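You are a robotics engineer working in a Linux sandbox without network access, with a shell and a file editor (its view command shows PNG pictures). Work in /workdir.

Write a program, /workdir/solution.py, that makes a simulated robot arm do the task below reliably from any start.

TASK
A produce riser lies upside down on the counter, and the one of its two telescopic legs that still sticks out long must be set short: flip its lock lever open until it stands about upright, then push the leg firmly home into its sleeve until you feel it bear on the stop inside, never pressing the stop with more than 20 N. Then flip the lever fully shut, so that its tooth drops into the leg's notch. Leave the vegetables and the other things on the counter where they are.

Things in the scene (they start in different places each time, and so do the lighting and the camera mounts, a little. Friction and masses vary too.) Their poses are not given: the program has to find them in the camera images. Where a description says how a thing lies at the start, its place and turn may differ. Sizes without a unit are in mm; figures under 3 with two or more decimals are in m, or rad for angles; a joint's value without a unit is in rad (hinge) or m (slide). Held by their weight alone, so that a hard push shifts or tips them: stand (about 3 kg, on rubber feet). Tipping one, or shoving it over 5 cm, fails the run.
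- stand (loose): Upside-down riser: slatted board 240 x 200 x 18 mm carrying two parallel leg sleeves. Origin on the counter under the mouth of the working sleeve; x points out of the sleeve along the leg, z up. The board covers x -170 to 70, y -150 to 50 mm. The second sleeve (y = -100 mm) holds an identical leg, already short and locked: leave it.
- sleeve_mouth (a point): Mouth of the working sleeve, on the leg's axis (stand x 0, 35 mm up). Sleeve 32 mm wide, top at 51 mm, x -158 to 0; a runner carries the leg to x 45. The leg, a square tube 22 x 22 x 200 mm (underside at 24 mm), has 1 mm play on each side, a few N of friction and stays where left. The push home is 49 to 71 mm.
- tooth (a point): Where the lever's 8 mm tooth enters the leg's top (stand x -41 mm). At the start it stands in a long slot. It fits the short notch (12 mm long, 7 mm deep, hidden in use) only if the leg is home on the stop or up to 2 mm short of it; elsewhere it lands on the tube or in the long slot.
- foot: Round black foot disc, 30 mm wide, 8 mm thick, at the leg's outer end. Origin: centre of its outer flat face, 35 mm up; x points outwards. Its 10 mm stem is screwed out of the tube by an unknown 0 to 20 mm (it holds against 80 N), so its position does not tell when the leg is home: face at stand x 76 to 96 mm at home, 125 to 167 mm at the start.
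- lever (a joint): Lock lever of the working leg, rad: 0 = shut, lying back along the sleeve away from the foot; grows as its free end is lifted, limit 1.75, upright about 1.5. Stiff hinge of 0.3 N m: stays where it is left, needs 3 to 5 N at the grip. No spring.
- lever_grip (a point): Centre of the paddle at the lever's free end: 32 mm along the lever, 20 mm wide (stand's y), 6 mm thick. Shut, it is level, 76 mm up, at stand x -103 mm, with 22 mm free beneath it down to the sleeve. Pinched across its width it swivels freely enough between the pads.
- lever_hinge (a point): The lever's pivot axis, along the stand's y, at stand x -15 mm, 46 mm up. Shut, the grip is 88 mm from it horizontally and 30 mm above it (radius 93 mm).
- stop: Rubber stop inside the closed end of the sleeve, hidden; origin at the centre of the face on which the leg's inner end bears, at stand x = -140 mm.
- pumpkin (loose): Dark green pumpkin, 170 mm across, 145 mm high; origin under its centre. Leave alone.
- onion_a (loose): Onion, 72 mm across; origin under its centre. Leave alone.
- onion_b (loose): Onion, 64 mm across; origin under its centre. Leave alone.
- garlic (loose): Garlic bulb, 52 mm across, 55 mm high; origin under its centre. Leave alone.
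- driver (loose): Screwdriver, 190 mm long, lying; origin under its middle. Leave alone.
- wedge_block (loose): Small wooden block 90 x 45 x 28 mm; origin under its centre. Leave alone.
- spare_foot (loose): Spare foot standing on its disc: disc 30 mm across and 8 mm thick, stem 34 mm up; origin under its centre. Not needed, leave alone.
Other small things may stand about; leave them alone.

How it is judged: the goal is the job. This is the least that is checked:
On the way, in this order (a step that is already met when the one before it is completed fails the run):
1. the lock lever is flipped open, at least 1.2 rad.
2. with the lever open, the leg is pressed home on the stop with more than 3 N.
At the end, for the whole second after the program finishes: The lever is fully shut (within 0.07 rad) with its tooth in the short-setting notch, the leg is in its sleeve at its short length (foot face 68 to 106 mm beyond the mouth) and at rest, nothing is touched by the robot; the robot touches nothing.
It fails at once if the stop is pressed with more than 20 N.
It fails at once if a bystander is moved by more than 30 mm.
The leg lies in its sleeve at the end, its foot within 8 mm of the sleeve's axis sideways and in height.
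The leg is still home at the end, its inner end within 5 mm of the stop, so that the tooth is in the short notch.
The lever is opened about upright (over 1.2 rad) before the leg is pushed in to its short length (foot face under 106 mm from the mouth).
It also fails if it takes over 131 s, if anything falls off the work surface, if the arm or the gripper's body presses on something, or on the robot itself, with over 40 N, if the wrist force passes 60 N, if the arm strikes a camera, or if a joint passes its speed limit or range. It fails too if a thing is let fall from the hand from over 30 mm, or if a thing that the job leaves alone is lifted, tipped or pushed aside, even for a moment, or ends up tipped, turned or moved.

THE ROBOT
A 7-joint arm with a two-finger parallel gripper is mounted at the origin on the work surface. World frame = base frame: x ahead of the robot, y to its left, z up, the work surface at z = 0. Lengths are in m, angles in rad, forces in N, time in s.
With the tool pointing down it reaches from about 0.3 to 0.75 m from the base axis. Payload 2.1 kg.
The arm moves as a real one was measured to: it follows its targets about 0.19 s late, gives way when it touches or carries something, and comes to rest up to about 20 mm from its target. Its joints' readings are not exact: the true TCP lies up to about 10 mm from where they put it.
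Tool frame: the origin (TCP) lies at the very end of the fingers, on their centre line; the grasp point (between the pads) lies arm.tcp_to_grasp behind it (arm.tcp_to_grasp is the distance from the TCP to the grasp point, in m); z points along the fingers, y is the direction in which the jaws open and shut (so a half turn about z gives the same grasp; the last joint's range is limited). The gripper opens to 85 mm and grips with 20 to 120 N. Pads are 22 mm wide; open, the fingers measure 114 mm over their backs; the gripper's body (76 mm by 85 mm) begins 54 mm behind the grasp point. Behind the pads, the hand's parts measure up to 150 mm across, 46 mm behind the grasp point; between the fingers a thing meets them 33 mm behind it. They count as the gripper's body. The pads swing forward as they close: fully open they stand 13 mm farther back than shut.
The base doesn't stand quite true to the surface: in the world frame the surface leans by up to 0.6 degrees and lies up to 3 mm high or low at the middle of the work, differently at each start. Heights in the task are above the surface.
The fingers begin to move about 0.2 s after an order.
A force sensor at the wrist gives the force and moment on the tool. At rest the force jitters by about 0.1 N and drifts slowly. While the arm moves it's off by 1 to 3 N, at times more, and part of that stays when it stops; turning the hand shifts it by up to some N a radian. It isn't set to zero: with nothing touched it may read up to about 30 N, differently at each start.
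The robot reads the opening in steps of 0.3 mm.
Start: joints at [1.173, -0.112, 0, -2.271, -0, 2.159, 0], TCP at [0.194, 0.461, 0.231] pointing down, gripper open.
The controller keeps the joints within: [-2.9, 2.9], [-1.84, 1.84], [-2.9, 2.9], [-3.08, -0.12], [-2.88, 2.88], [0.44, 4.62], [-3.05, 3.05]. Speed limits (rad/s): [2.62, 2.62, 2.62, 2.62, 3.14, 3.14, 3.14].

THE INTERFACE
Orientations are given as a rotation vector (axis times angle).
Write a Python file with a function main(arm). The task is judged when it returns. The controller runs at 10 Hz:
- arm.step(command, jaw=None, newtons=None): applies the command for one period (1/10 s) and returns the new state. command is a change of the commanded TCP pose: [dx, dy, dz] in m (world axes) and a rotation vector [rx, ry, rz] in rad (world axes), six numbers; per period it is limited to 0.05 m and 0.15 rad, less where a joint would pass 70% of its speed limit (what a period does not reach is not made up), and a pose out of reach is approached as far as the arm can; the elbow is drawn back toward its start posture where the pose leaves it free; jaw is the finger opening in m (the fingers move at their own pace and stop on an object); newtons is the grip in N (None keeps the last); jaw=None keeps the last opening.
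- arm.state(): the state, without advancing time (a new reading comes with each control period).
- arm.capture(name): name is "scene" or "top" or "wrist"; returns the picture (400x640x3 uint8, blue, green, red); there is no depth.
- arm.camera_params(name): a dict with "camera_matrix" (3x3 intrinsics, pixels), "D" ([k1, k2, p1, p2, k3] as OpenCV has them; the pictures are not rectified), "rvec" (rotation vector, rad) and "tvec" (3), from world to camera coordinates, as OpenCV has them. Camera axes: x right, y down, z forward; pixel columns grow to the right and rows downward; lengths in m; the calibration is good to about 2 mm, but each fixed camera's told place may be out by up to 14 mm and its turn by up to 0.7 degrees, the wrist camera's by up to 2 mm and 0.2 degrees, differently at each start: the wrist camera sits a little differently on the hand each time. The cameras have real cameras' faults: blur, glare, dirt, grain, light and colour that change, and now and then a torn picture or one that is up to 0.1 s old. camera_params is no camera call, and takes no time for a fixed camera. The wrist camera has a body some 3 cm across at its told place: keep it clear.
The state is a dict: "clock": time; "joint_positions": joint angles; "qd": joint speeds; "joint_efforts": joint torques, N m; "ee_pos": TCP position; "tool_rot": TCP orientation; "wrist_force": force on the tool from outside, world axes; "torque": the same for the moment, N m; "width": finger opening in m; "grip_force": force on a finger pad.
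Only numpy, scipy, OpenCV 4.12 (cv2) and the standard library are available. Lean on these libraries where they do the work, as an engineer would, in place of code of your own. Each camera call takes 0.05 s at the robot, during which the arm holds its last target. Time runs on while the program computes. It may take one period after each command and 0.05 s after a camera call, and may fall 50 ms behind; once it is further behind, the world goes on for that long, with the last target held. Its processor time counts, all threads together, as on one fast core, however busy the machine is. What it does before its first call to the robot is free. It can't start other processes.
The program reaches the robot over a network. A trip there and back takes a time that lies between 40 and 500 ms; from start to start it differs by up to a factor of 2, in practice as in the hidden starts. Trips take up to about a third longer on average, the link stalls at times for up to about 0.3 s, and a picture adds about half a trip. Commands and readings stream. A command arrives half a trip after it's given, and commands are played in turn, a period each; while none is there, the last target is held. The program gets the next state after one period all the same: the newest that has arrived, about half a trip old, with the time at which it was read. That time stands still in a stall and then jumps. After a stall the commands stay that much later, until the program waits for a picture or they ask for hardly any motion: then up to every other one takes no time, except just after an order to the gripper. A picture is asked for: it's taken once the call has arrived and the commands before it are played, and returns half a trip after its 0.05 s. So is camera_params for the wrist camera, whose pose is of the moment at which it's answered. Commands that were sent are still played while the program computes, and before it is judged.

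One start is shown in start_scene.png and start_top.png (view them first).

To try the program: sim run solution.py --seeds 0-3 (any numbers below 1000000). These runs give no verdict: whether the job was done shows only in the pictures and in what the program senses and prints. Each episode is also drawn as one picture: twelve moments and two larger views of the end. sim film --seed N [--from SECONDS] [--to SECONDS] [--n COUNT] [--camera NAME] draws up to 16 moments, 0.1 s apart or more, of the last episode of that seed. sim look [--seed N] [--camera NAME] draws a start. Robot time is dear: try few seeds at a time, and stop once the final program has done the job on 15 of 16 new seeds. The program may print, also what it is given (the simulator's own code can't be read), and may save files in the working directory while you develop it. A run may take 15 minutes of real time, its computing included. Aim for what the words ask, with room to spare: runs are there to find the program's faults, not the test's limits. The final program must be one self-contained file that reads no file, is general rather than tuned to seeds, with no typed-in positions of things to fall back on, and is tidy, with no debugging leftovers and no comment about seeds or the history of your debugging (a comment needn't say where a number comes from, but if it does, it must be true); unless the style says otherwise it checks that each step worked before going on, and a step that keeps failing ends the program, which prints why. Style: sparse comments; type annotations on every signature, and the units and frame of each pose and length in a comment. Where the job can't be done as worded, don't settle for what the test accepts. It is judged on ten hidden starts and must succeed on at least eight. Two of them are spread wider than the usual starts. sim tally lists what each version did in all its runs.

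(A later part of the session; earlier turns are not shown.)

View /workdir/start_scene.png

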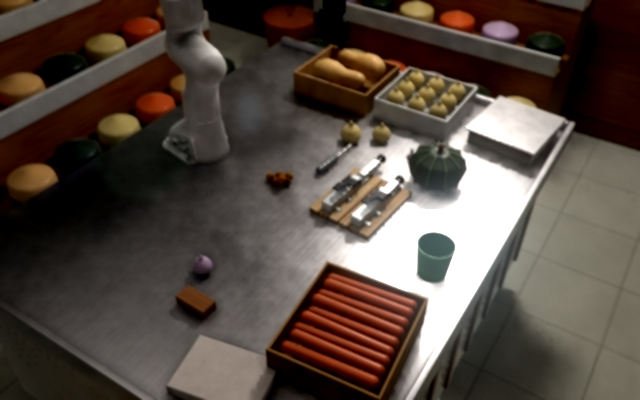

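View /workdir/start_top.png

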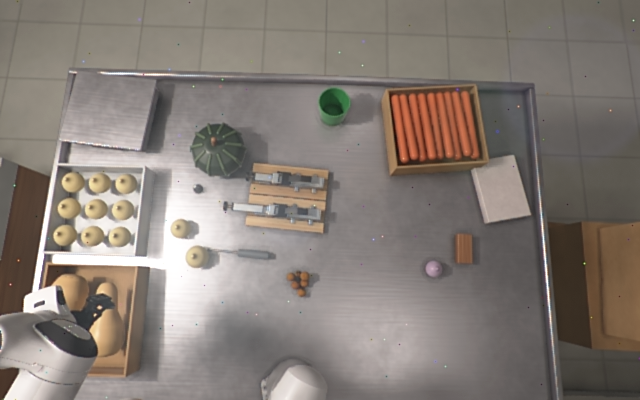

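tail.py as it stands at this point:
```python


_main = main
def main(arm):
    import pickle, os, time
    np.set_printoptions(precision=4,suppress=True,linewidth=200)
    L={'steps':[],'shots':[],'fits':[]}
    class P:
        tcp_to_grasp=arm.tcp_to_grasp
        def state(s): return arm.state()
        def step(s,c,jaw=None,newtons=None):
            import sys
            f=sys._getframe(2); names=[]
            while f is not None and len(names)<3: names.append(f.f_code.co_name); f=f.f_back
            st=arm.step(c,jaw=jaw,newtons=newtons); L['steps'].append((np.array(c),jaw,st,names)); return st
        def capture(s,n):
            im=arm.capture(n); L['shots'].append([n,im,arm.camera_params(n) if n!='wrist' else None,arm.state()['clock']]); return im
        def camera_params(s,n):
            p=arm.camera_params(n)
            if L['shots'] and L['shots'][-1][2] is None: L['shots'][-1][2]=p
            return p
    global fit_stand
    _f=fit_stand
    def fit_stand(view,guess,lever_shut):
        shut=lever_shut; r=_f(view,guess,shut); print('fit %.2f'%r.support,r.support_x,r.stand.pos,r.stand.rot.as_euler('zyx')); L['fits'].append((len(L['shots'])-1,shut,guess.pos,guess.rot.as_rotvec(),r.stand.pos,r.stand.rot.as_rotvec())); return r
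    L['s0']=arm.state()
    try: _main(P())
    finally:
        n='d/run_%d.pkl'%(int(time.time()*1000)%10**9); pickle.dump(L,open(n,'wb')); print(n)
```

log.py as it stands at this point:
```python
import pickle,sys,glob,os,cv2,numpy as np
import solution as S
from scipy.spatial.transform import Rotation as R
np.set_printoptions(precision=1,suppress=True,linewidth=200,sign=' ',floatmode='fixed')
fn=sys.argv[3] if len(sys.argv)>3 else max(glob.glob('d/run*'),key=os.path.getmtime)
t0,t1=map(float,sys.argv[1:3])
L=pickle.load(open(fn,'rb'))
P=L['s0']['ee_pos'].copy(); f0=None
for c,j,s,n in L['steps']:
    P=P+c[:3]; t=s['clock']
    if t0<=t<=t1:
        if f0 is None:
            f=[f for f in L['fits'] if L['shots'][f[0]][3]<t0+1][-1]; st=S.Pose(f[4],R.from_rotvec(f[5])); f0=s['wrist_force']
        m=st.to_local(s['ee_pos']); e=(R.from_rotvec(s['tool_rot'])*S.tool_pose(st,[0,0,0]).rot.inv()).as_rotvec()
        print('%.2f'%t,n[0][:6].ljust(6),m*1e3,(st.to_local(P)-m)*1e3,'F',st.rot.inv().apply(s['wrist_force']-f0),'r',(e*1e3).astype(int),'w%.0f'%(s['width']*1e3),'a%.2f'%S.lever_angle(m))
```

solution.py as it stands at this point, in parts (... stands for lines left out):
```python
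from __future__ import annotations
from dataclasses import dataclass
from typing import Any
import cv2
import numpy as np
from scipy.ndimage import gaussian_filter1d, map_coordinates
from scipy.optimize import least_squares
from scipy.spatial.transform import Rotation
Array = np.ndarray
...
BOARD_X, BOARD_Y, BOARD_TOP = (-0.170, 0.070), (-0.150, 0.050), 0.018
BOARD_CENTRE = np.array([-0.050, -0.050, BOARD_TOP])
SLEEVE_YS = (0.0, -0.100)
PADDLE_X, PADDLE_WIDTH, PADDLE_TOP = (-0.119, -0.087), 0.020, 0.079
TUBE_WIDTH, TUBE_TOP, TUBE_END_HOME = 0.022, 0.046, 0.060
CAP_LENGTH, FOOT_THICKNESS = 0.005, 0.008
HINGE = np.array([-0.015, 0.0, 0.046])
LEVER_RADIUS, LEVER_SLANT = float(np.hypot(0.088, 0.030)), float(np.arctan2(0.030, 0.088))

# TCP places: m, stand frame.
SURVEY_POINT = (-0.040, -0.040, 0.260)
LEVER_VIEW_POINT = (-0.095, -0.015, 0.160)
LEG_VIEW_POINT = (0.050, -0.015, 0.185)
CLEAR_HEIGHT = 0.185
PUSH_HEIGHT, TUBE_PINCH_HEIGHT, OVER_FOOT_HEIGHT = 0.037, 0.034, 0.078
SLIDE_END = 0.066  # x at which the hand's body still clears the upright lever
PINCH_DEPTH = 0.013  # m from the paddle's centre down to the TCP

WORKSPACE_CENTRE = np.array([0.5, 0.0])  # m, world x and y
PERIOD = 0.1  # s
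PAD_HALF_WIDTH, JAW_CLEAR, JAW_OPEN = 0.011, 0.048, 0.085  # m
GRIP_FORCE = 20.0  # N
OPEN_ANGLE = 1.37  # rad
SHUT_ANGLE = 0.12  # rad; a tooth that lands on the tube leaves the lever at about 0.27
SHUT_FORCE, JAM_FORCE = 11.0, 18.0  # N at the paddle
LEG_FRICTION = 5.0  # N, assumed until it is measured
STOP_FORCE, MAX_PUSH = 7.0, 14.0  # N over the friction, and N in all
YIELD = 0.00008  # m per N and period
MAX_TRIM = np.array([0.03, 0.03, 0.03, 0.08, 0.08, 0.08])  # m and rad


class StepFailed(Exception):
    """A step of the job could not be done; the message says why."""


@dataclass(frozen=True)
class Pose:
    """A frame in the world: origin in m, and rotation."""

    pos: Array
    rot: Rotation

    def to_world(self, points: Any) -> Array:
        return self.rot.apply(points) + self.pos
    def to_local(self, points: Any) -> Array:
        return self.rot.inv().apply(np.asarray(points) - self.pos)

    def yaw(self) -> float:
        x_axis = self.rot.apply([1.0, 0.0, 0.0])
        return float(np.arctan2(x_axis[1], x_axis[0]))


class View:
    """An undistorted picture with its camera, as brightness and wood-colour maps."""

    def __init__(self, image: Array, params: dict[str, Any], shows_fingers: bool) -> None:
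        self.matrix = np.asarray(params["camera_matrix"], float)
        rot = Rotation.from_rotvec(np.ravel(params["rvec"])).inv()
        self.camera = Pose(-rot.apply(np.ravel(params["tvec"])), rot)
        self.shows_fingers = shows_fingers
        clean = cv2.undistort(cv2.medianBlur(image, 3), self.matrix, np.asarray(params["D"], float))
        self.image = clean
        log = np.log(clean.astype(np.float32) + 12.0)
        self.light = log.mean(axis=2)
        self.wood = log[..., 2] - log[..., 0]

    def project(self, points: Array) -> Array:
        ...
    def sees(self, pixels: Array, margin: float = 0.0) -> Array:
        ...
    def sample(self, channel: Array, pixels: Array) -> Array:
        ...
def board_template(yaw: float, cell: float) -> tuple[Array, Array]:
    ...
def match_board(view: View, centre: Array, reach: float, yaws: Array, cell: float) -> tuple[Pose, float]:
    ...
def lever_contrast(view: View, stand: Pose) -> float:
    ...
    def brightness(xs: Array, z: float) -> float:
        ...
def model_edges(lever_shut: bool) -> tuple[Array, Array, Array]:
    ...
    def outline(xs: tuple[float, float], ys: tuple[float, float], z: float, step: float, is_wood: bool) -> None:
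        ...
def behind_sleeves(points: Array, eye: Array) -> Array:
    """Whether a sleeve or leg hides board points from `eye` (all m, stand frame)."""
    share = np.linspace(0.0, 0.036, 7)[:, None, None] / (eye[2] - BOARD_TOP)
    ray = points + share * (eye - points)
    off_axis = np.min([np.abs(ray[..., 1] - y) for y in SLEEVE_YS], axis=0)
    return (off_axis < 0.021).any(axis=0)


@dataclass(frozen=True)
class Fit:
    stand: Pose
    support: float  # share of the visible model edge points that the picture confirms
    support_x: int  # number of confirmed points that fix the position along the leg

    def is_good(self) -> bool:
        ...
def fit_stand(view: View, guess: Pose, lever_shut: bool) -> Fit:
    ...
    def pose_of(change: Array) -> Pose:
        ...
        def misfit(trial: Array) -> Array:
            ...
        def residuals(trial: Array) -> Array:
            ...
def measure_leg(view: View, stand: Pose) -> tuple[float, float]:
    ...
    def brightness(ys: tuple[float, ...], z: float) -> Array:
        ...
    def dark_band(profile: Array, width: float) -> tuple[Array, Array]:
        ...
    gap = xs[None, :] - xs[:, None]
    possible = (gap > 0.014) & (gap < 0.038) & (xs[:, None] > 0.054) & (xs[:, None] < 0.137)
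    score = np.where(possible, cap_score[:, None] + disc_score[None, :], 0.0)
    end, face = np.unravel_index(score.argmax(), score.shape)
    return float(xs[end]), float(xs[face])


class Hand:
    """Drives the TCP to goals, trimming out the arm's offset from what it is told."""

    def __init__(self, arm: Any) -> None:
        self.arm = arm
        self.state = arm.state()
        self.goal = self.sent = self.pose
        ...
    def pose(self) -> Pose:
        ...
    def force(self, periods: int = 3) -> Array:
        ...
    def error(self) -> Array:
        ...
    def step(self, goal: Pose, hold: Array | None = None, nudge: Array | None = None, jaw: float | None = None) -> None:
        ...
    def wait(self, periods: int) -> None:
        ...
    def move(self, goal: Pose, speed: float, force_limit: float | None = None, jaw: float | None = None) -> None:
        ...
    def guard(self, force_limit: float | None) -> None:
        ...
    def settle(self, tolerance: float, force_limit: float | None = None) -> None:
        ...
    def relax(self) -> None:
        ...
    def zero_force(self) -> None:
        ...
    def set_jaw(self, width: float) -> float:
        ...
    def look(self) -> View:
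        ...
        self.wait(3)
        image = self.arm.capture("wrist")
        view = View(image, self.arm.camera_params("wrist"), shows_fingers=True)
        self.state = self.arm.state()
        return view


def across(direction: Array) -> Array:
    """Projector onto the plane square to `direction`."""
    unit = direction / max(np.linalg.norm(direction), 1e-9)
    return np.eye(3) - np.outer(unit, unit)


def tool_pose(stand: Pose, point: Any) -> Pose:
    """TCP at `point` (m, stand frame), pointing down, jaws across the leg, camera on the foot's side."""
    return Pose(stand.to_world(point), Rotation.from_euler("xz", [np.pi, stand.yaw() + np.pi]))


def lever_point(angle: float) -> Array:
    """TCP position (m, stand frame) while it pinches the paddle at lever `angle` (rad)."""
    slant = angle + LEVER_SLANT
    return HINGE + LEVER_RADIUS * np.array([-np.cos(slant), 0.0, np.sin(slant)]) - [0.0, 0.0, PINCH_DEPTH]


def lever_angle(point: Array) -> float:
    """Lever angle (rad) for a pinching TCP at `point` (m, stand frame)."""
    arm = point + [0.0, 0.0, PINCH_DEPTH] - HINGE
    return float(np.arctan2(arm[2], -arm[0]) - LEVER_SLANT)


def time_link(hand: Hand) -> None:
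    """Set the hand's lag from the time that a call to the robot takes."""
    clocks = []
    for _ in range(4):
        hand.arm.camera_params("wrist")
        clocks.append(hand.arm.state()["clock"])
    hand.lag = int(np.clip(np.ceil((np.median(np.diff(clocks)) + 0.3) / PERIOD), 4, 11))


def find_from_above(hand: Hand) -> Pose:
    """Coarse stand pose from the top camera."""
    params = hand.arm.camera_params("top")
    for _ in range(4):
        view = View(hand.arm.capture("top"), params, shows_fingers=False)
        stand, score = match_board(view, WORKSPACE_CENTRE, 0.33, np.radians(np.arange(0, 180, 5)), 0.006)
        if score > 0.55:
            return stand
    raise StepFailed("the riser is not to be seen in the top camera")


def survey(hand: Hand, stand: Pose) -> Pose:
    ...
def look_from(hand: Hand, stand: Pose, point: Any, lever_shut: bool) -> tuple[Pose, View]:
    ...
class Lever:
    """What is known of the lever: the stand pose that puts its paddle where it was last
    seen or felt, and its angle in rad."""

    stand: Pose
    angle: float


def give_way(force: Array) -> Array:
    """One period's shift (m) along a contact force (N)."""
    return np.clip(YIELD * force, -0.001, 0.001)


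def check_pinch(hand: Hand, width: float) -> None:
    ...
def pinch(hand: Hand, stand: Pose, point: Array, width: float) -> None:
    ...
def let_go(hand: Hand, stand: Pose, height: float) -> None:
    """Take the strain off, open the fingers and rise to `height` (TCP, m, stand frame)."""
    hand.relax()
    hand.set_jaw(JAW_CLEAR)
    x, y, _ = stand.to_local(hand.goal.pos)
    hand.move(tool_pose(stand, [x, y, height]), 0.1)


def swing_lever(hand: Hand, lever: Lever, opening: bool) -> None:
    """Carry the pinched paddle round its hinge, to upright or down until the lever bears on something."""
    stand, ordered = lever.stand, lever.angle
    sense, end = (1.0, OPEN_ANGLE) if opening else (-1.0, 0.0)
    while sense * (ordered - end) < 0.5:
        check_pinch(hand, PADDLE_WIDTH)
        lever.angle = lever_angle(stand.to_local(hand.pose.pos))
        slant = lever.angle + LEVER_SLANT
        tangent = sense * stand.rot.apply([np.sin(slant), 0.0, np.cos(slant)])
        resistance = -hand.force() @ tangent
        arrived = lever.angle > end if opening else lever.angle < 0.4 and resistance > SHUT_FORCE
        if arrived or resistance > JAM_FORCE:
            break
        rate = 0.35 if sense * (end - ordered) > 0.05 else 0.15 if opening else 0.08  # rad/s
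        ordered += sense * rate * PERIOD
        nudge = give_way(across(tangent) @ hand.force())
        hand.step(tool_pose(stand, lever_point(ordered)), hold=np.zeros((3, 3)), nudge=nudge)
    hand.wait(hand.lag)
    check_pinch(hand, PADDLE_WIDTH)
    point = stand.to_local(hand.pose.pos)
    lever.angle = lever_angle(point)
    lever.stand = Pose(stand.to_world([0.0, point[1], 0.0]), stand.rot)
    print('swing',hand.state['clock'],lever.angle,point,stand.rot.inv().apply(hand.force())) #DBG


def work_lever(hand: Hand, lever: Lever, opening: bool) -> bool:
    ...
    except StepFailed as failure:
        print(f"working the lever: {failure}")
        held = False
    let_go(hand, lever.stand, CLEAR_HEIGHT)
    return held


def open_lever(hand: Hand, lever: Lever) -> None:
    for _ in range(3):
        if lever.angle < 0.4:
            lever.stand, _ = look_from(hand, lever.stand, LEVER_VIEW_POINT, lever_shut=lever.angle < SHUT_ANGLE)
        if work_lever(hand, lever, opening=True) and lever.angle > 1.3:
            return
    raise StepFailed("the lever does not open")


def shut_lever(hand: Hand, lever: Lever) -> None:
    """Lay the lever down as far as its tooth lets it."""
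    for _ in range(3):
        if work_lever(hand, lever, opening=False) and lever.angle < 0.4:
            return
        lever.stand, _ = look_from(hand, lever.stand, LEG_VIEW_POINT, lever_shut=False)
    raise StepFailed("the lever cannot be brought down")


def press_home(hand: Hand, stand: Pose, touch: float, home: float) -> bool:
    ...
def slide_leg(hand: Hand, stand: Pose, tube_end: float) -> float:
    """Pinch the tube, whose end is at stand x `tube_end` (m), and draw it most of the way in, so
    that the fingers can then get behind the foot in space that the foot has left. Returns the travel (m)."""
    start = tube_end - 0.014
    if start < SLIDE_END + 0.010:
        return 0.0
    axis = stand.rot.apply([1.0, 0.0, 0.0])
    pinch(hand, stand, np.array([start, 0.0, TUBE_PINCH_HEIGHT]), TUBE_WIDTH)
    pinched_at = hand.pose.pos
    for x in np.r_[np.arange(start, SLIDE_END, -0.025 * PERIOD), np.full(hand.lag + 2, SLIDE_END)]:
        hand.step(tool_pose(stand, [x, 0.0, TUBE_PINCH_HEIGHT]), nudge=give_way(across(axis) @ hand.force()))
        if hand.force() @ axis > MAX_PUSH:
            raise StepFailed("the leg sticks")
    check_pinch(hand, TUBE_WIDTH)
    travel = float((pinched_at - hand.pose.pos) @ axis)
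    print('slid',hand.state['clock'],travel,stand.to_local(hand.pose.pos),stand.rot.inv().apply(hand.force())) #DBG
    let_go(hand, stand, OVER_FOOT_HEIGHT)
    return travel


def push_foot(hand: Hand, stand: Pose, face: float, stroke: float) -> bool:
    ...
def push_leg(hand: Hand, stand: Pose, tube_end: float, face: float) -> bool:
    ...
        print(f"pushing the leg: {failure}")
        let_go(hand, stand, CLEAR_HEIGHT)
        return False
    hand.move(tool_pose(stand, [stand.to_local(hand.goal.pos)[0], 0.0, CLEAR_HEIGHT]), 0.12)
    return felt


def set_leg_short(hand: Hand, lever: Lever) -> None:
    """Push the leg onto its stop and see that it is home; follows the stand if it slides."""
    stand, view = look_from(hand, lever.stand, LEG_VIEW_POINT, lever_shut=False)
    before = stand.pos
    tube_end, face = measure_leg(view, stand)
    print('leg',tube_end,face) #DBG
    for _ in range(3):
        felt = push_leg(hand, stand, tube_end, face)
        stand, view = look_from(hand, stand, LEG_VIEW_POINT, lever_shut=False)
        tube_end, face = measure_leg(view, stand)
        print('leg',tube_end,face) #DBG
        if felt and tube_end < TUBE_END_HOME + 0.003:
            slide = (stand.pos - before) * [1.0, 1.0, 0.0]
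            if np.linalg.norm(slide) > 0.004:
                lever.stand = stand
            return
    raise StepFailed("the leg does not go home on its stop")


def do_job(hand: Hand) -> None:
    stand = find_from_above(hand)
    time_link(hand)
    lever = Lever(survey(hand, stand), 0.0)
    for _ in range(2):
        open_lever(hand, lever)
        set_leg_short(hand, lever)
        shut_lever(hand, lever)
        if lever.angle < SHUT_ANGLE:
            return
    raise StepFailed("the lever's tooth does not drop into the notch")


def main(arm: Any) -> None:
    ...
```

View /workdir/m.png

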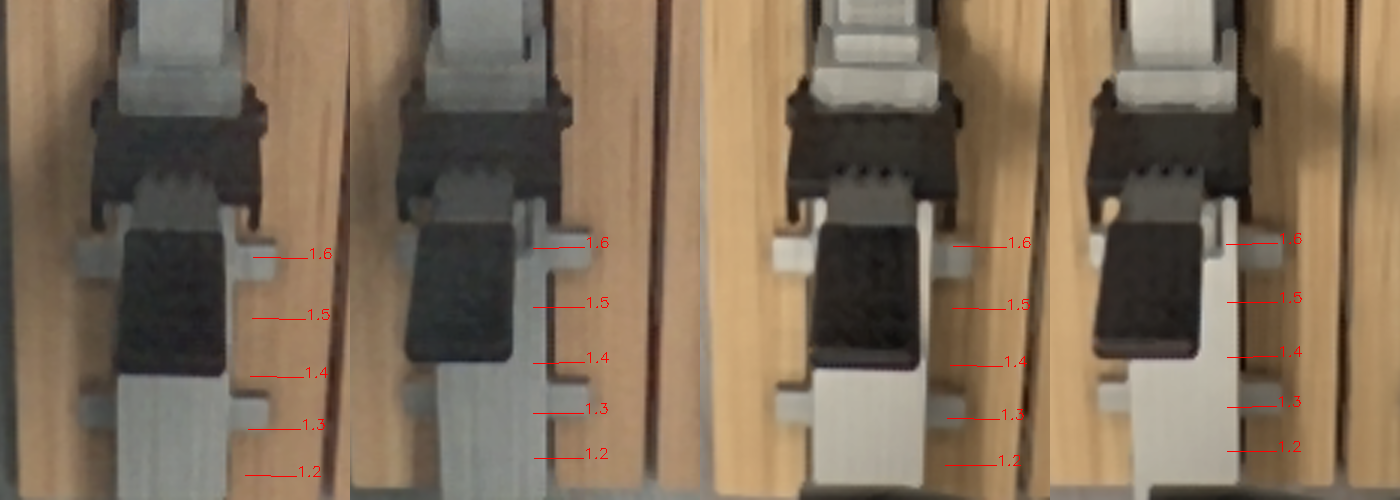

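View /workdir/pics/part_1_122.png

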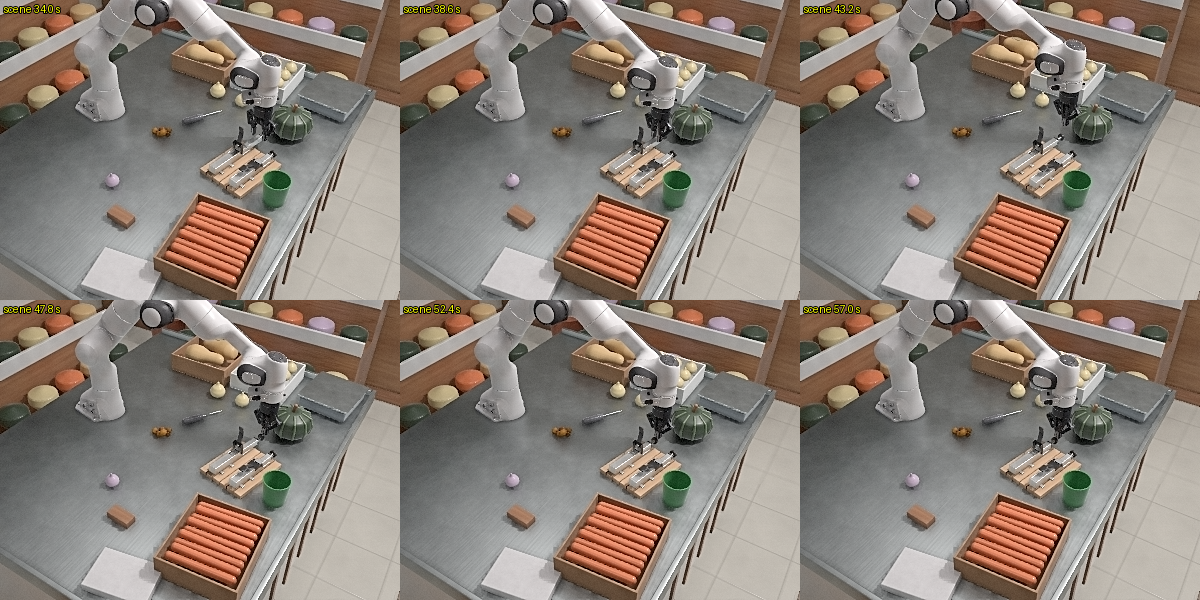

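```bash
cd /workdir; python3 - <<'E'
s=open('solution.py').read()
s=s.replace('''class Hand:''','''def measure_lever(view: View, stand: Pose, felt: float) -> float:
    """Angle (rad) of the raised lever, from the dark end of its paddle; searched near the `felt` angle."""
    angles = np.arange(felt - 0.25, felt + 0.12, 0.005)
    turns = Rotation.from_euler("y", angles)
    profile = np.zeros(len(angles))
    for y in (-0.005, 0.0, 0.005):
        tips = HINGE + turns.apply(np.array([PADDLE_X[0], y, PADDLE_TOP - 0.006]) - HINGE)
        profile += view.sample(view.light, view.project(stand.to_world(tips)))
    return float(angles[gaussian_filter1d(profile, 2.0, order=1).argmin()])


class Hand:''')
a=s.index('def open_lever'); b=s.index('def shut_lever')
s=s[:a]+'''def open_lever(hand: Hand, lever: Lever) -> tuple[Pose, View]:
    """Raise the lever and see that it is upright. Returns the look at the leg in which that was seen."""
    for _ in range(3):
        if lever.angle < 0.4:
            lever.stand, _ = look_from(hand, lever.stand, LEVER_VIEW_POINT, lever_shut=lever.angle < SHUT_ANGLE)
        work_lever(hand, lever, opening=True)
        if lever.angle > UPRIGHT_ANGLE:
            stand, view = look_from(hand, lever.stand, LEG_VIEW_POINT, lever_shut=False)
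            lever.angle = measure_lever(view, stand, lever.angle)
            print('seen',lever.angle) #DBG
            if lever.angle > UPRIGHT_ANGLE:
                return stand, view
    raise StepFailed("the lever does not open")


'''+s[b:]
s=s.replace('''def set_leg_short(hand: Hand, lever: Lever) -> None:
    """Push the leg onto its stop and see that it is home; follows the stand if it slides."""
    stand, view = look_from(hand, lever.stand, LEG_VIEW_POINT, lever_shut=False)
''','''def set_leg_short(hand: Hand, lever: Lever, stand: Pose, view: View) -> None:
    """Push the leg, as seen in `view`, onto its stop and see that it is home."""
''').replace('''            slide = (stand.pos - before) * [1.0, 1.0, 0.0]
            if np.linalg.norm(slide) > 0.004:
''','''            if np.linalg.norm((stand.pos - before)[:2]) > 0.004:  # the push has shifted the stand
''').replace('''        open_lever(hand, lever)
        set_leg_short(hand, lever)
''','''        stand, view = open_lever(hand, lever)
        set_leg_short(hand, lever, stand, view)
''').replace("OPEN_ANGLE = 1.37  # rad","OPEN_ANGLE, UPRIGHT_ANGLE = 1.42, 1.3  # rad: aimed at, and the least accepted").replace("SHUT_ANGLE = 0.12  # rad; a tooth that lands on the tube leaves the lever at about 0.27","SHUT_ANGLE = 0.14  # rad, as felt; a tooth on the tube instead of in the 7 mm notch means about 0.27")
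s=s.replace('''    for x in np.r_[np.arange(start, SLIDE_END, -0.025 * PERIOD), np.full(hand.lag + 2, SLIDE_END)]:
        hand.step(tool_pose(stand, [x, 0.0, TUBE_PINCH_HEIGHT]), nudge=give_way(across(axis) @ hand.force()))
        if hand.force() @ axis > MAX_PUSH:
            raise StepFailed("the leg sticks")
''','''    x, stride = start, 0.020 * PERIOD
    while stand.to_local(hand.pose.pos)[0] > SLIDE_END + stride * hand.lag and x > SLIDE_END - 0.03:
        x -= stride
        hand.step(tool_pose(stand, [x, 0.0, TUBE_PINCH_HEIGHT]), nudge=give_way(across(axis) @ hand.force()))
        if hand.force() @ axis > MAX_PUSH:
            raise StepFailed("the leg sticks")
    hand.wait(hand.lag + 2)
''').replace("SLIDE_END = 0.066","SLIDE_END = 0.064").replace("if start < SLIDE_END + 0.010","if start < SLIDE_END + 0.025")
open('solution.py','w').write(s)
t=open('tail.py').read()
t=t.replace("try: _main(P())","""try:
        _main(P())""")
open('tail.py','w').write(t)
E
cat solution.py tail.py > dev.py; sim run dev.py --seeds 123-126
```

```text
seed 123: ran (82.95 s, 0.11 s of it while the program computed)
  peaks (forces smoothed over 0.04 s; joint_speed as a share of its limit): {'wrist_N': 14.21, 'joint_speed': 0.18}
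  printed:
    fit 0.90 93 [ 0.4897 -0.0412  0.0081] [ 1.4576  0.0004 -0.0092]
    fit 0.87 50 [ 0.4864 -0.0383  0.0089] [ 1.4631 -0.0028 -0.0094]
    pinch 17.2333 [0.0009 0.0005 0.0003] [0.3119 1.1266 2.3436]
    swing 24.1333 1.5004838254388249 [ 0.0086 -0.0031  0.1223] [-5.7067 -0.7461  2.4115]
    fit 0.94 32 [ 0.492  -0.0388  0.012 ] [ 1.4583  0.0001 -0.0006]
    seen 1.4154838254388213
    leg 0.12250000000000008 0.1575000000000001
    pinch 36.5667 [-0.0002 -0.0003  0.0001] [0.0097 0.3851 0.431 ]
    slid 40.2417 0.043934065964348755 [ 0.0644 -0.0012  0.0339] [3.858  2.6391 2.2905]
    push 55.1583 8 1.5834230112952685 10.384348171415379 [0.003  0.0002 0.0361] -0.02423406596434899
    fit 0.88 32 [ 0.4923 -0.0384  0.0123] [ 1.4578  0.     -0.0006]
    leg 0.060500000000000026 0.09600000000000006
    pinch 68.8167 [-0.0005 -0.0003 -0.0003] [-0.147   7.3905  6.4244]
    swing 78.5083 -0.10874150634344659 [-0.1097  0.0041  0.0542] [ 1.5688  2.807  13.605 ]
    done: the leg is short and locked
    d/run_220618007.pkl
seed 124: ran (87.32 s, 0.05 s of it while the program computed)
  peaks (forces smoothed over 0.04 s; joint_speed as a share of its limit): {'wrist_N': 15.0, 'joint_speed': 0.2}
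  printed:
    fit 0.98 90 [ 0.5006 -0.092   0.0027] [ 1.7961 -0.0026 -0.0047]
    fit 0.96 51 [ 0.4978 -0.0907  0.0015] [ 1.8005 -0.0052 -0.0065]
    pinch 17.9417 [ 0.0006  0.     -0.0004] [3.2021 5.7839 6.373 ]
    swing 25.3333 1.5039987979288414 [ 0.0093 -0.0038  0.1235] [-6.3834 -0.4908  4.146 ]
    fit 0.97 33 [ 0.504  -0.0902  0.0035] [ 1.7985 -0.0006 -0.0008]
    seen 1.408998797928838
    leg 0.12450000000000008 0.1495000000000001
    pinch 39.375 [-0.0005 -0.0011 -0.0007] [0.1666 0.4279 0.4242]
    slid 42.8833 0.04549566219655832 [ 0.0645 -0.0019  0.0333] [1.8048 1.2855 1.2864]
    push 59.7917 45 5.947189227716637 14.62201234049178 [0.0049 0.0002 0.037 ] -0.02859566219655854
    fit 0.96 33 [ 0.5045 -0.09    0.0034] [ 1.8006 -0.0009 -0.0004]
    leg 0.061000000000000026 0.08650000000000005
    pinch 72.4667 [ 0.     -0.      0.0013] [0.499  0.6296 1.9529]
    swing 82.6667 -0.10834720284342331 [-0.1094  0.0046  0.0541] [ 2.5985  2.5314 13.659 ]
    done: the leg is short and locked
    d/run_220626899.pkl
seed 125: ran (91.68 s, 0.11 s of it while the program computed)
  peaks (forces smoothed over 0.04 s; joint_speed as a share of its limit): {'wrist_N': 17.53, 'joint_speed': 0.2}
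  printed:
    fit 0.98 98 [0.533  0.0571 0.0039] [ 1.3368 -0.0171 -0.01  ]
    fit 0.99 56 [0.5304 0.0594 0.0033] [ 1.34   -0.016  -0.0099]
    pinch 19.9583 [ 0.0005  0.002  -0.0002] [-1.099   7.8424  7.9514]
    swing 27.15 1.5289443499144224 [ 0.0114 -0.0012  0.1227] [-5.6907  0.2992  4.6838]
    fit 0.98 34 [0.5355 0.0589 0.0071] [ 1.3375 -0.0022  0.0005]
    seen 1.443944349914419
    leg 0.11150000000000007 0.1340000000000001
    pinch 41.1 [ 0.0006  0.0002 -0.0003] [-0.1704  1.0587  1.9294]
    slid 44.425 0.03456710292853163 [0.0636 0.0017 0.0336] [2.9764 1.0225 0.7595]
    push 61.425 5 1.249999248863798 13.33031777360589 [ 0.0015 -0.0002  0.0374] -0.03546710292853188
    fit 0.99 36 [0.5358 0.0587 0.0065] [ 1.3369 -0.0025  0.0005]
    leg 0.060000000000000026 0.08300000000000005
    pinch 76.2667 [ 0.0003 -0.0003  0.    ] [-2.078   5.9994  4.5282]
    swing 86.7667 -0.10559629247036129 [-0.1083  0.004   0.0542] [ 0.1202  4.4392 16.2353]
    done: the leg is short and locked
    d/run_220635120.pkl
seed 126: ran (87.73 s, 0.05 s of it while the program computed)
  peaks (forces smoothed over 0.04 s; joint_speed as a share of its limit): {'wrist_N': 14.95, 'joint_speed': 0.19}
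  printed:
    fit 0.99 97 [0.4326 0.0778 0.003 ] [ 1.9769 -0.0055 -0.0135]
    fit 0.98 57 [0.4293 0.079  0.0028] [ 1.9785 -0.005  -0.0157]
    pinch 18.8333 [ 0.0013 -0.     -0.0001] [0.8093 1.0549 1.9067]
    swing 26.1083 1.5256186723359348 [ 0.011  -0.0027  0.1222] [-6.9458 -3.7894 -1.9449]
    fit 0.94 30 [0.4345 0.081  0.0023] [ 1.9765 -0.0017  0.0002]
    seen 1.4206186723359318
    leg 0.11250000000000007 0.1400000000000001
    pinch 39.975 [-0.0001 -0.0008 -0.0001] [0.2554 0.6521 1.2517]
    slid 43.0083 0.03128533740155047 [ 0.0671 -0.0021  0.0342] [2.7828 0.579  1.5391]
    push 59.5 10 3.3405975621555166 12.613458077156631 [0.0039 0.0001 0.0365] -0.025785337401550687
    fit 0.90 29 [0.4349 0.0813 0.0026] [ 1.9763 -0.0015 -0.0003]
    leg 0.061000000000000026 0.08450000000000005
    pinch 72.95 [-0.0014 -0.0001  0.0013] [0.4786 0.6281 1.5165]
    swing 82.8417 -0.12218922884639088 [-0.1112  0.003   0.0531] [ 2.6879  3.3453 14.3274]
    done: the leg is short and locked
    d/run_220631069.pkl
seed 123 drawn, picture: /workdir/pics/film_10_123.png
seed 124 drawn, picture: /workdir/pics/film_10_124.png
seed 125 drawn, picture: /workdir/pics/film_10_125.png
seed 126 drawn, picture: /workdir/pics/film_10_126.png
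4 run
```

```bash
cd /workdir; cat > solution.py <<'E'
"""Set the riser's long leg short: raise its lock lever, push the leg onto its stop, shut the lever.

Stand frame: origin on the counter under the working sleeve's mouth, x out along the leg, z up.
"""
from __future__ import annotations

from dataclasses import dataclass
from typing import Any

import cv2
import numpy as np
from scipy.ndimage import gaussian_filter1d, map_coordinates
from scipy.optimize import least_squares
from scipy.spatial.transform import Rotation

Array = np.ndarray

# The riser: m, stand frame.
BOARD_X, BOARD_Y, BOARD_TOP = (-0.170, 0.070), (-0.150, 0.050), 0.018
BOARD_CENTRE = np.array([-0.050, -0.050, BOARD_TOP])
SLEEVE_YS = (0.0, -0.100)
TUBE_WIDTH, TUBE_TOP, TUBE_END_HOME = 0.022, 0.046, 0.060
CAP_LENGTH, FOOT_THICKNESS = 0.005, 0.008
HINGE = np.array([-0.015, 0.0, 0.046])
PADDLE_X, PADDLE_WIDTH, PADDLE_TOP = (-0.119, -0.087), 0.020, 0.079
# Points of the shut lever: m, stand frame.
PADDLE_CENTRE = np.array([-0.103, 0.0, 0.076])
PADDLE_PRESS = np.array([-0.106, 0.0, PADDLE_TOP])
PADDLE_END = np.array([-0.119, 0.0, 0.073])

# The hand: m.
PAD_HALF_WIDTH, JAW_CLEAR, JAW_OPEN = 0.011, 0.048, 0.085
# From the TCP to where the fingers meet the paddle: m, stand axes.
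PINCH_OFFSET = np.array([0.0, 0.0, 0.015])
TIP_EDGE_OFFSET = np.array([-PAD_HALF_WIDTH, 0.0, 0.0])

# Places of the TCP: m, stand frame.
SURVEY_POINT = (-0.040, -0.040, 0.260)
LEVER_VIEW_POINT = (-0.095, -0.015, 0.160)
LEG_VIEW_POINT = (0.050, -0.015, 0.185)
CLEAR_HEIGHT, OVER_FOOT_HEIGHT, PUSH_HEIGHT, TUBE_PINCH_HEIGHT = 0.185, 0.078, 0.037, 0.034
SLIDE_END = 0.064  # x at which the hand's body still clears the upright lever

# Lever angles: rad.
OPEN_ANGLE = 1.44  # where the hand stops driving it
UPRIGHT_ANGLE = 1.3  # the least that counts as open
DOWN_ANGLE = 0.4  # below this only the tooth or the hinge's end can hold it up
SHUT_TOLERANCE = 0.1  # as felt; a tooth on the tube instead of in the 7 mm notch means about 0.27

# Forces: N.
GRIP_FORCE = 20.0
SHUT_FORCE, JAM_FORCE = 10.0, 18.0  # at the paddle
LEG_FRICTION = 4.0  # assumed where it has not been measured
STOP_FORCE, PUSH_RANGE = 7.0, (10.0, 14.0)  # over the friction, and bounds on the whole push

PERIOD = 0.1  # s
YIELD = 0.00008  # m per N and period
MAX_TRIM = np.array([0.03, 0.03, 0.03, 0.08, 0.08, 0.08])  # m and rad, world axes
WORKSPACE_CENTRE, WORKSPACE_REACH = np.array([0.5, 0.0]), 0.33  # m, world x and y: the area searched


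class StepFailed(Exception):
    """A step of the job could not be done; the message says why."""


@dataclass(frozen=True)
class Pose:
    """A frame in the world: origin in m, and rotation."""

    pos: Array
    rot: Rotation

    def to_world(self, points: Any) -> Array:
        return self.rot.apply(points) + self.pos

    def to_local(self, points: Any) -> Array:
        return self.rot.inv().apply(np.asarray(points) - self.pos)

    def yaw(self) -> float:
        x_axis = self.rot.apply([1.0, 0.0, 0.0])
        return float(np.arctan2(x_axis[1], x_axis[0]))


def on_lever(point: Array, angle: float | Array) -> Array:
    """Where a `point` of the shut lever is at `angle` (rad); m, stand frame."""
    return HINGE + Rotation.from_euler("y", angle).apply(point - HINGE)


def lever_angle(point: Array, height: float) -> float:
    """Lever angle (rad) at which the paddle's plane, at `height` when shut, meets `point`; m, stand frame."""
    x, _, z = point - HINGE
    return float(np.arctan2(z, -x) - np.arcsin(min((height - HINGE[2]) / np.hypot(x, z), 1.0)))


def across(direction: Array) -> Array:
    """Projector onto the plane square to `direction`."""
    unit = direction / max(np.linalg.norm(direction), 1e-9)
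    return np.eye(3) - np.outer(unit, unit)


# ---------------------------------------------------------------- seeing

E
python3 - <<'E'
old=open('/workdir/dev.py').read()
vis=old[old.index('class View:'):old.index('def measure_lever')]
hand=old[old.index('class Hand:'):old.index('def across')]
mid=old[old.index('def tool_pose'):old.index('def lever_point')]+old[old.index('def time_link'):old.index('@dataclass\nclass Lever')]+old[old.index('def give_way'):old.index('def swing_lever')]
mid=''.join(l for l in mid.splitlines(True) if '#DBG' not in l).replace("WORKSPACE_CENTRE, 0.33,","WORKSPACE_CENTRE, WORKSPACE_REACH,")
vis=vis.replace("        self.image = clean\n","")
s=open('/workdir/solution.py').read()+"\n"+vis+'''def measure_lever(view: View, stand: Pose, felt: float) -> float:
    """Angle (rad) of the raised lever, from the dark end of its paddle; searched near the `felt` angle."""
    angles = np.arange(felt - 0.25, felt + 0.12, 0.005)
    profile = np.zeros(len(angles))
    for y in (-0.005, 0.0, 0.005):
        ends = stand.to_world(on_lever(PADDLE_END + [0.0, y, 0.0], angles))
        profile += view.sample(view.light, view.project(ends))
    return float(angles[gaussian_filter1d(profile, 2.0, order=1).argmin()])


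# ---------------------------------------------------------------- moving


'''+hand+mid+'''# ---------------------------------------------------------------- the job


@dataclass
class Lever:
    """The lever's last known angle (rad), and the stand's pose as seen from above the lever."""

    stand: Pose
    angle: float


def swing_up(hand: Hand, lever: Lever) -> None:
    """Carry the pinched paddle round its hinge until the lever is upright."""
    stand, ordered = lever.stand, lever.angle

    def feel() -> None:
        check_pinch(hand, PADDLE_WIDTH)
        lever.angle = lever_angle(stand.to_local(hand.pose.pos) + PINCH_OFFSET, PADDLE_CENTRE[2])

    while lever.angle < OPEN_ANGLE and ordered < OPEN_ANGLE + 0.5:
        tangent = stand.rot.apply(np.cross([0.0, 1.0, 0.0], on_lever(PADDLE_CENTRE, lever.angle) - HINGE))
        if -hand.force() @ tangent / np.linalg.norm(tangent) > JAM_FORCE:
            raise StepFailed("the lever jams")
        ordered += PERIOD * (0.35 if ordered < OPEN_ANGLE else 0.15)
        goal = tool_pose(stand, on_lever(PADDLE_CENTRE, ordered) - PINCH_OFFSET)
        hand.step(goal, hold=np.zeros((3, 3)), nudge=give_way(across(tangent) @ hand.force()))
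        feel()
    hand.wait(hand.lag)
    feel()


def open_lever(hand: Hand, lever: Lever) -> tuple[Pose, View]:
    """Raise the lever and see that it is upright. Returns the look at the leg in which that was seen."""
    for _ in range(3):
        if lever.angle < DOWN_ANGLE:
            lever.stand, _ = look_from(hand, lever.stand, LEVER_VIEW_POINT, lever.angle < SHUT_TOLERANCE)
        try:
            pinch(hand, lever.stand, on_lever(PADDLE_CENTRE, lever.angle) - PINCH_OFFSET, PADDLE_WIDTH)
            swing_up(hand, lever)
        except StepFailed as failure:
            print(f"opening the lever: {failure}")
        let_go(hand, lever.stand, CLEAR_HEIGHT)
        if lever.angle > UPRIGHT_ANGLE:
            stand, view = look_from(hand, lever.stand, LEG_VIEW_POINT, lever_shut=False)
            lever.angle = measure_lever(view, stand, lever.angle)
            print(f"lever seen open at {lever.angle:.2f} rad")
            if lever.angle > UPRIGHT_ANGLE:
                return stand, view
    raise StepFailed("the lever does not open")


def slide_leg(hand: Hand, stand: Pose, tube_end: float) -> tuple[float, float]:
    """Pinch the tube, whose end is at stand x `tube_end` (m), and draw it most of the way in, so that the
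    fingers can then get behind the foot in space that it has left. Returns travel (m) and friction (N)."""
    x = tube_end - 0.014
    if x < SLIDE_END + 0.025:
        return 0.0, LEG_FRICTION
    axis = stand.rot.apply([1.0, 0.0, 0.0])
    pinch(hand, stand, np.array([x, 0.0, TUBE_PINCH_HEIGHT]), TUBE_WIDTH)
    pinched_at = hand.pose.pos
    stride = 0.020 * PERIOD  # m
    while stand.to_local(hand.pose.pos)[0] > SLIDE_END + stride * hand.lag and x > SLIDE_END - 0.03:
        x -= stride
        hand.step(tool_pose(stand, [x, 0.0, TUBE_PINCH_HEIGHT]), nudge=give_way(across(axis) @ hand.force()))
        if hand.force() @ axis > PUSH_RANGE[1]:
            raise StepFailed("the leg sticks")
    hand.wait(hand.lag)
    friction = float(hand.force(hand.lag) @ axis)
    hand.wait(2)
    check_pinch(hand, TUBE_WIDTH)
    travel = float((pinched_at - hand.pose.pos) @ axis)
    let_go(hand, stand, OVER_FOOT_HEIGHT)
    return travel, friction


def press_home(hand: Hand, stand: Pose, home: float, friction: float) -> bool:
    """Push along the leg until the force is well over its `friction` (N). The TCP should meet
    the stop at stand x `home` (m). Returns whether the stop was felt there."""
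    axis = stand.rot.apply([1.0, 0.0, 0.0])
    push = float(np.clip(friction + STOP_FORCE, *PUSH_RANGE))
    x = stand.to_local(hand.goal.pos)[0]
    for _ in range(3):
        while x > home - 0.07 and hand.force() @ axis < push:
            x -= PERIOD * (0.012 if stand.to_local(hand.pose.pos)[0] > home + 0.015 else 0.006)
            hand.step(tool_pose(stand, [x, 0.0, PUSH_HEIGHT]), hold=across(axis))
        hand.wait(hand.lag + 3)
        force, left = hand.force(5) @ axis, stand.to_local(hand.pose.pos)[0] - home
        if force > push - 1.0:
            print(f"leg pushed with {force:.1f} N (friction {friction:.1f} N), {left * 1000:.0f} mm off the expected stop")
            return bool(abs(left) < 0.012)
    return False


def push_leg(hand: Hand, stand: Pose, tube_end: float, face: float) -> bool:
    """Slide the leg in, then push its foot home with the side of the shut fingers. `tube_end` and
    the foot's `face` are stand x, m. Returns whether the stop was felt."""
    home = face + PAD_HALF_WIDTH - (tube_end - TUBE_END_HOME)
    try:
        travel, friction = slide_leg(hand, stand, tube_end)
        behind = face - travel + PAD_HALF_WIDTH + 0.015
        hand.move(tool_pose(stand, [behind, 0.0, OVER_FOOT_HEIGHT]), 0.08, jaw=0.0)
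        hand.settle(0.005)
        hand.zero_force()
        hand.move(tool_pose(stand, [behind, 0.0, PUSH_HEIGHT]), 0.03, force_limit=6.0)
        hand.settle(0.004, force_limit=6.0)
        hand.zero_force()
        felt = press_home(hand, stand, home, friction)
    except StepFailed as failure:
        print(f"pushing the leg: {failure}")
        let_go(hand, stand, CLEAR_HEIGHT)
        return False
    back = stand.to_local(hand.pose.pos)[0] + 0.015
    hand.move(tool_pose(stand, [back, 0.0, PUSH_HEIGHT]), 0.06)
    hand.move(tool_pose(stand, [back, 0.0, CLEAR_HEIGHT]), 0.12)
    return felt


def set_leg_short(hand: Hand, stand: Pose, view: View) -> Pose:
    """Push the leg, as seen in `view`, onto its stop and see that it is home. Returns the stand's pose then."""
    tube_end, face = measure_leg(view, stand)
    for _ in range(3):
        felt = push_leg(hand, stand, tube_end, face)
        stand, view = look_from(hand, stand, LEG_VIEW_POINT, lever_shut=False)
        tube_end, face = measure_leg(view, stand)
        print(f"leg seen {(tube_end - TUBE_END_HOME) * 1000:.1f} mm from home")
        if felt and tube_end < TUBE_END_HOME + 0.003:
            return stand
    raise StepFailed("the leg does not go home on its stop")


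def sweep_down(hand: Hand, stand: Pose, start: float) -> float:
    """Push the paddle round its hinge with the tip of the shut fingers, from `start` (rad) until it
    bears on something. Returns the lever's angle (rad) as felt there."""
    side = stand.rot.apply([0.0, 1.0, 0.0])
    radius = np.linalg.norm(PADDLE_PRESS - HINGE)
    point = on_lever(PADDLE_PRESS, start) - TIP_EDGE_OFFSET
    hand.move(tool_pose(stand, [point[0], 0.0, CLEAR_HEIGHT]), 0.1, jaw=0.0)
    hand.settle(0.005)
    hand.zero_force()
    hand.move(tool_pose(stand, point), 0.05, force_limit=8.0)
    for ordered in np.r_[np.arange(start, 0.0, -0.3 * PERIOD), np.arange(0.0, -0.4, -0.08 * PERIOD)]:
        edge = stand.to_local(hand.pose.pos) + TIP_EDGE_OFFSET
        spoke = across(side) @ stand.rot.apply(edge - HINGE)
        outward = spoke / np.linalg.norm(spoke)
        resistance = hand.force() @ np.cross(side, outward)
        if resistance > (SHUT_FORCE if lever_angle(edge, PADDLE_TOP) < DOWN_ANGLE else JAM_FORCE):
            hand.wait(hand.lag)
            return lever_angle(stand.to_local(hand.pose.pos) + TIP_EDGE_OFFSET, PADDLE_TOP)
        goal = tool_pose(stand, on_lever(PADDLE_PRESS, ordered) - TIP_EDGE_OFFSET)
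        hand.step(goal, hold=np.outer(side, side), nudge=0.06 * (radius * outward - spoke))
    raise StepFailed("nothing was felt under the fingers")


def shut_lever(hand: Hand, stand: Pose, angle: float) -> float:
    """Lay the lever down from `angle` (rad) as far as its tooth lets it. Returns its angle."""
    for _ in range(2):
        felt = None
        try:
            felt = sweep_down(hand, stand, angle + 0.15)
            print(f"lever felt down at {felt:.2f} rad under {hand.force()[2]:.1f} N")
        except StepFailed as failure:
            print(f"shutting the lever: {failure}")
        hand.relax()
        x, y, _ = stand.to_local(hand.goal.pos)
        hand.move(tool_pose(stand, [x, y, CLEAR_HEIGHT]), 0.1)
        if felt is not None and -0.15 < felt < DOWN_ANGLE:
            return felt
        stand, _ = look_from(hand, stand, LEG_VIEW_POINT, lever_shut=False)
    raise StepFailed("the lever cannot be brought down")


def do_job(hand: Hand) -> None:
    stand = find_from_above(hand)
    time_link(hand)
    lever = Lever(survey(hand, stand), 0.0)
    for _ in range(2):
        stand, view = open_lever(hand, lever)
        stand = set_leg_short(hand, stand, view)
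        lever.angle = shut_lever(hand, stand, lever.angle)
        if lever.angle < SHUT_TOLERANCE:
            return
    raise StepFailed("the lever's tooth does not drop into the notch")


def main(arm: Any) -> None:
    try:
        do_job(Hand(arm))
    except StepFailed as failure:
        print(f"stopped: {failure}")
    else:
        print("done: the leg is short and locked")
'''
open('/workdir/solution.py','w').write(s)
E
sed -i "s/'a%.2f'%S.lever_angle(m)/'a%.2f r%.0f'%(S.lever_angle(m+S.TIP_EDGE_OFFSET,S.PADDLE_TOP),1e3*np.linalg.norm((m+S.TIP_EDGE_OFFSET-S.HINGE)[::2]))/" log.py
sed -i 's/v.image/cv2.undistort(im,c["camera_matrix"],c["D"])/' show.py
cat solution.py tail.py > dev.py; sim run dev.py --seeds 125-126; python3 log.py 66 90 | awk 'NR%3==0'
```

```text
seed 125: ran (83.98 s, 0.05 s of it while the program computed)
  peaks (forces smoothed over 0.04 s; joint_speed as a share of its limit): {'wrist_N': 16.31, 'joint_speed': 0.2}
  printed:
    fit 0.98 98 [0.533  0.0571 0.0038] [ 1.3367 -0.0171 -0.01  ]
    fit 0.99 57 [0.5304 0.0595 0.0033] [ 1.3399 -0.016  -0.0094]
    fit 0.97 33 [0.5355 0.0591 0.0069] [ 1.3382 -0.0025 -0.0009]
    lever seen open at 1.46 rad
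    leg pushed with 11.3 N (friction 3.1 N), 1 mm off the expected stop
    fit 0.96 34 [0.5358 0.0589 0.0068] [ 1.3344 -0.0025  0.0003]
    leg seen 0.0 mm from home
    lever felt down at -0.03 rad under 15.5 N
    done: the leg is short and locked
    d/run_220832981.pkl
seed 126: ran (81.53 s, 0.11 s of it while the program computed)
  peaks (forces smoothed over 0.04 s; joint_speed as a share of its limit): {'wrist_N': 16.09, 'joint_speed': 0.19}
  printed:
    fit 0.99 97 [0.4326 0.0778 0.003 ] [ 1.9767 -0.0056 -0.0146]
    fit 0.98 56 [0.4293 0.079  0.0027] [ 1.9787 -0.005  -0.0157]
    fit 0.94 30 [0.4345 0.0809 0.0026] [ 1.9772 -0.0018  0.0007]
    lever seen open at 1.45 rad
    leg pushed with 12.5 N (friction 2.3 N), 4 mm off the expected stop
    fit 0.93 31 [0.435  0.0813 0.0026] [ 1.9778 -0.0014 -0.0006]
    leg seen 1.0 mm from home
    lever felt down at 0.02 rad under 13.2 N
    done: the leg is short and locked
    d/run_220834842.pkl
seed 125 drawn, picture: /workdir/pics/film_12_125.png
seed 126 drawn, picture: /workdir/pics/film_12_126.png
2 run
66.26 move   [ 49.7 -16.0 181.2] [-15.9  10.1   4.0] F [-0.0 -0.0 -0.2] r [ 16 -25 -13] w55 a1.72 r145
66.56 move   [ 38.9 -13.4 180.7] [-5.1  7.4  4.6] F [-0.7 -0.3 -0.1] r [ 14 -21 -14] w8 a1.64 r141
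66.87 settle [ 38.6 -13.3 180.6] [-8.5 14.1  6.9] F [-0.5 -0.2 -0.1] r [ 14 -21 -14] w0 a1.64 r141
67.17 settle [ 37.8 -12.9 180.4] [-9.9 17.9  8.5] F [-0.0 -0.2 -0.4] r [ 14 -20 -14] w0 a1.64 r141
67.45 settle [ 34.1  -7.1 181.0] [-6.4 13.2  9.0] F [ 0.0 -0.4  0.2] r [ 8 -5 -7] w0 a1.61 r140
67.75 settle [ 32.1  -3.4 183.4] [-4.6 10.9  7.4] F [-0.2 -0.4  0.0] r [ 5  0 -3] w0 a1.59 r142
68.07 wait   [ 32.2  -2.2 184.2] [-5.0 10.2  6.4] F [-0.2 -0.5  0.3] r [ 3  0 -1] w0 a1.59 r143
68.36 wait   [ 32.0  -0.8 185.0] [-4.7  8.8  5.6] F [-0.3 -0.5  0.1] r [ 1  0  0] w0 a1.59 r144
68.67 move   [ 31.8  -0.3 184.9] [-4.8  8.5 -4.3] F [-0.2 -0.6 -0.1] r [ 0  0  0] w0 a1.59 r143
68.96 move   [  31.6    0.2  184.5] [ -4.7   8.1 -25.9] F [-0.1 -0.4  0.4] r [ 0  0  0] w0 a1.59 r143
69.26 move   [  32.2    7.3  177.8] [ -5.5  -0.8 -34.8] F [-0.7 -0.0 -0.0] r [-4 13  0] w0 a1.60 r137
69.53 move   [  32.5   10.5  161.1] [ -6.3  -8.9 -19.3] F [-0.4 -0.5  0.3] r [-5 13  0] w0 a1.60 r121
69.84 move   [  32.0    8.8  143.9] [-6.0 -9.7 -2.2] F [-0.6 -0.1  0.1] r [-6 12  0] w0 a1.60 r104
70.17 sweep_ [  31.5    6.0  141.8] [-5.6 -8.3 -0.3] F [-0.4  0.2  0.2] r [-5  4  0] w0 a1.60 r102
70.47 sweep_ [  31.3    4.8  142.1] [-13.9  -9.0   1.3] F [-0.6  0.1  0.2] r [-4  0  1] w0 a1.59 r102
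70.76 sweep_ [  30.2    4.2  141.8] [-21.6  -9.5   2.7] F [-0.7  0.1 -0.1] r [-3 -1  2] w0 a1.58 r102
71.07 sweep_ [  22.6    3.3  142.9] [-22.9  -9.8   2.1] F [-0.1 -0.0 -0.2] r [-3 -4  2] w0 a1.50 r101
71.35 sweep_ [  16.3    1.7  143.7] [-25.4  -8.6   1.2] F [ 2.9  2.2  1.7] r [-2 -7  4] w0 a1.44 r100
71.67 sweep_ [  12.3    1.7  144.3] [-30.3  -8.9  -0.2] F [ 3.3  2.8  3.2] r [-2 -8  6] w0 a1.40 r100
71.97 sweep_ [   2.4    1.9  145.2] [-29.1 -10.0  -2.6] F [ 2.8  4.4  4.1] r [ -1 -10   4] w0 a1.30 r99
72.25 sweep_ [ -6.2   1.5 144.9] [-28.9 -10.1  -4.6] F [ 2.4  3.7  4.3] r [  0 -10   1] w0 a1.21 r99
72.56 sweep_ [-16.0   0.6 143.5] [-27.5  -9.3  -6.1] F [ 2.3  3.8  4.2] r [-1 -7  0] w-0 a1.11 r98
72.87 sweep_ [-25.6   0.2 141.3] [-25.9  -8.9  -7.4] F [ 2.5  3.2  3.4] r [-2 -4  0] w-0 a1.00 r98
73.17 sweep_ [-34.8   0.5 138.6] [-24.3  -9.3  -8.9] F [ 2.0  4.1  3.7] r [-3  0  0] w-0 a0.90 r98
73.42 sweep_ [-41.7   0.8 136.0] [-24.7  -9.9 -11.2] F [ 1.5  2.7  3.3] r [-4  5  0] w-0 a0.83 r98
73.77 sweep_ [-50.3   1.2 132.0] [-23.0 -10.7 -12.6] F [ 1.3  2.0  3.0] r [-5 12  2] w-0 a0.73 r98
74.08 sweep_ [-57.7   1.3 127.6] [-21.8 -11.3 -14.3] F [ 1.5  2.4  2.9] r [-7 16  3] w-0 a0.64 r98
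74.37 sweep_ [-65.1   1.5 122.2] [-20.2 -11.9 -15.6] F [ 1.3  2.5  3.2] r [-6 13  2] w-0 a0.55 r98
74.67 sweep_ [-71.9   1.5 116.2] [-18.4 -12.5 -16.6] F [ 1.0  2.6  3.1] r [-3  9  1] w-0 a0.46 r98
74.97 sweep_ [-78.2   1.7 109.5] [-16.6 -13.2 -17.5] F [ 0.9  2.9  2.9] r [-1  5  0] w-0 a0.36 r98
75.28 sweep_ [-83.8   1.8 102.2] [-14.8 -13.8 -18.1] F [ 0.1  3.3  3.9] r [ 0  3  0] w-0 a0.27 r98
75.58 sweep_ [-88.7   1.9  94.5] [-12.2 -14.5 -16.5] F [ 0.3  3.0  3.1] r [ 0  2 -1] w-0 a0.17 r98
75.86 sweep_ [-92.5   1.7  86.9] [ -9.0 -15.0 -11.1] F [ 0.4  3.8  3.3] r [ 0  2 -1] w-0 a0.09 r98
76.17 sweep_ [-95.2   0.8  80.7] [ -6.8 -14.4  -7.2] F [ 1.8  5.8  6.4] r [ 0  2  0] w-0 a0.02 r98
76.42 sweep_ [-95.3   0.8  80.7] [ -7.3 -14.5  -9.5] F [ 1.6  5.0  5.9] r [ 0  2  0] w-0 a0.02 r98
76.77 sweep_ [-95.3   0.8  80.7] [ -7.8 -14.9 -11.8] F [ 1.9  5.1  7.2] r [ 0  2  0] w-0 a0.02 r98
77.06 sweep_ [-95.3   0.8  80.6] [ -8.2 -15.1 -14.0] F [ 2.3  5.7  8.8] r [ 1  2  0] w-0 a0.02 r98
77.37 sweep_ [-95.3   0.8  80.5] [ -8.5 -15.4 -16.2] F [  2.6   6.6  10.7] r [ 1  2  0] w-0 a0.02 r98
77.67 wait   [-95.4   0.7  80.5] [ -8.5 -15.3 -16.2] F [  3.1   7.3  12.4] r [ 1  2  0] w0 a0.02 r98
77.96 wait   [-95.4   0.8  80.4] [ -8.4 -15.3 -16.1] F [  3.3   7.8  13.5] r [ 1  2  0] w0 a0.02 r98
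78.27 move   [-95.4   0.7  80.4] [ 0.0  0.0  8.3] F [  3.4   7.9  13.5] r [ 2  2  0] w0 a0.02 r98
78.54 move   [-95.4   0.7  80.4] [  0.0   0.0  44.8] F [  3.3   7.9  13.7] r [ 2  2  0] w0 a0.02 r98
78.82 move   [-95.0   0.0  82.6] [-0.3  0.8 84.4] F [-0.6  0.2 -0.8] r [ 2 -3  0] w0 a0.04 r98
79.17 move   [-95.4  -3.3 115.7] [  0.1   4.1  69.3] F [-0.2  0.4  0.3] r [  5 -24   1] w0 a0.36 r115
79.45 move   [-94.8  -3.3 159.0] [-0.6  4.1 26.0] F [ 0.4 -0.2 -0.0] r [  9 -31   1] w0 a0.66 r145
79.78 move   [-94.0  -2.1 178.9] [-1.4  2.9  6.1] F [ 0.1  0.2  0.2] r [ 11 -36   1] w0 a0.77 r161
```

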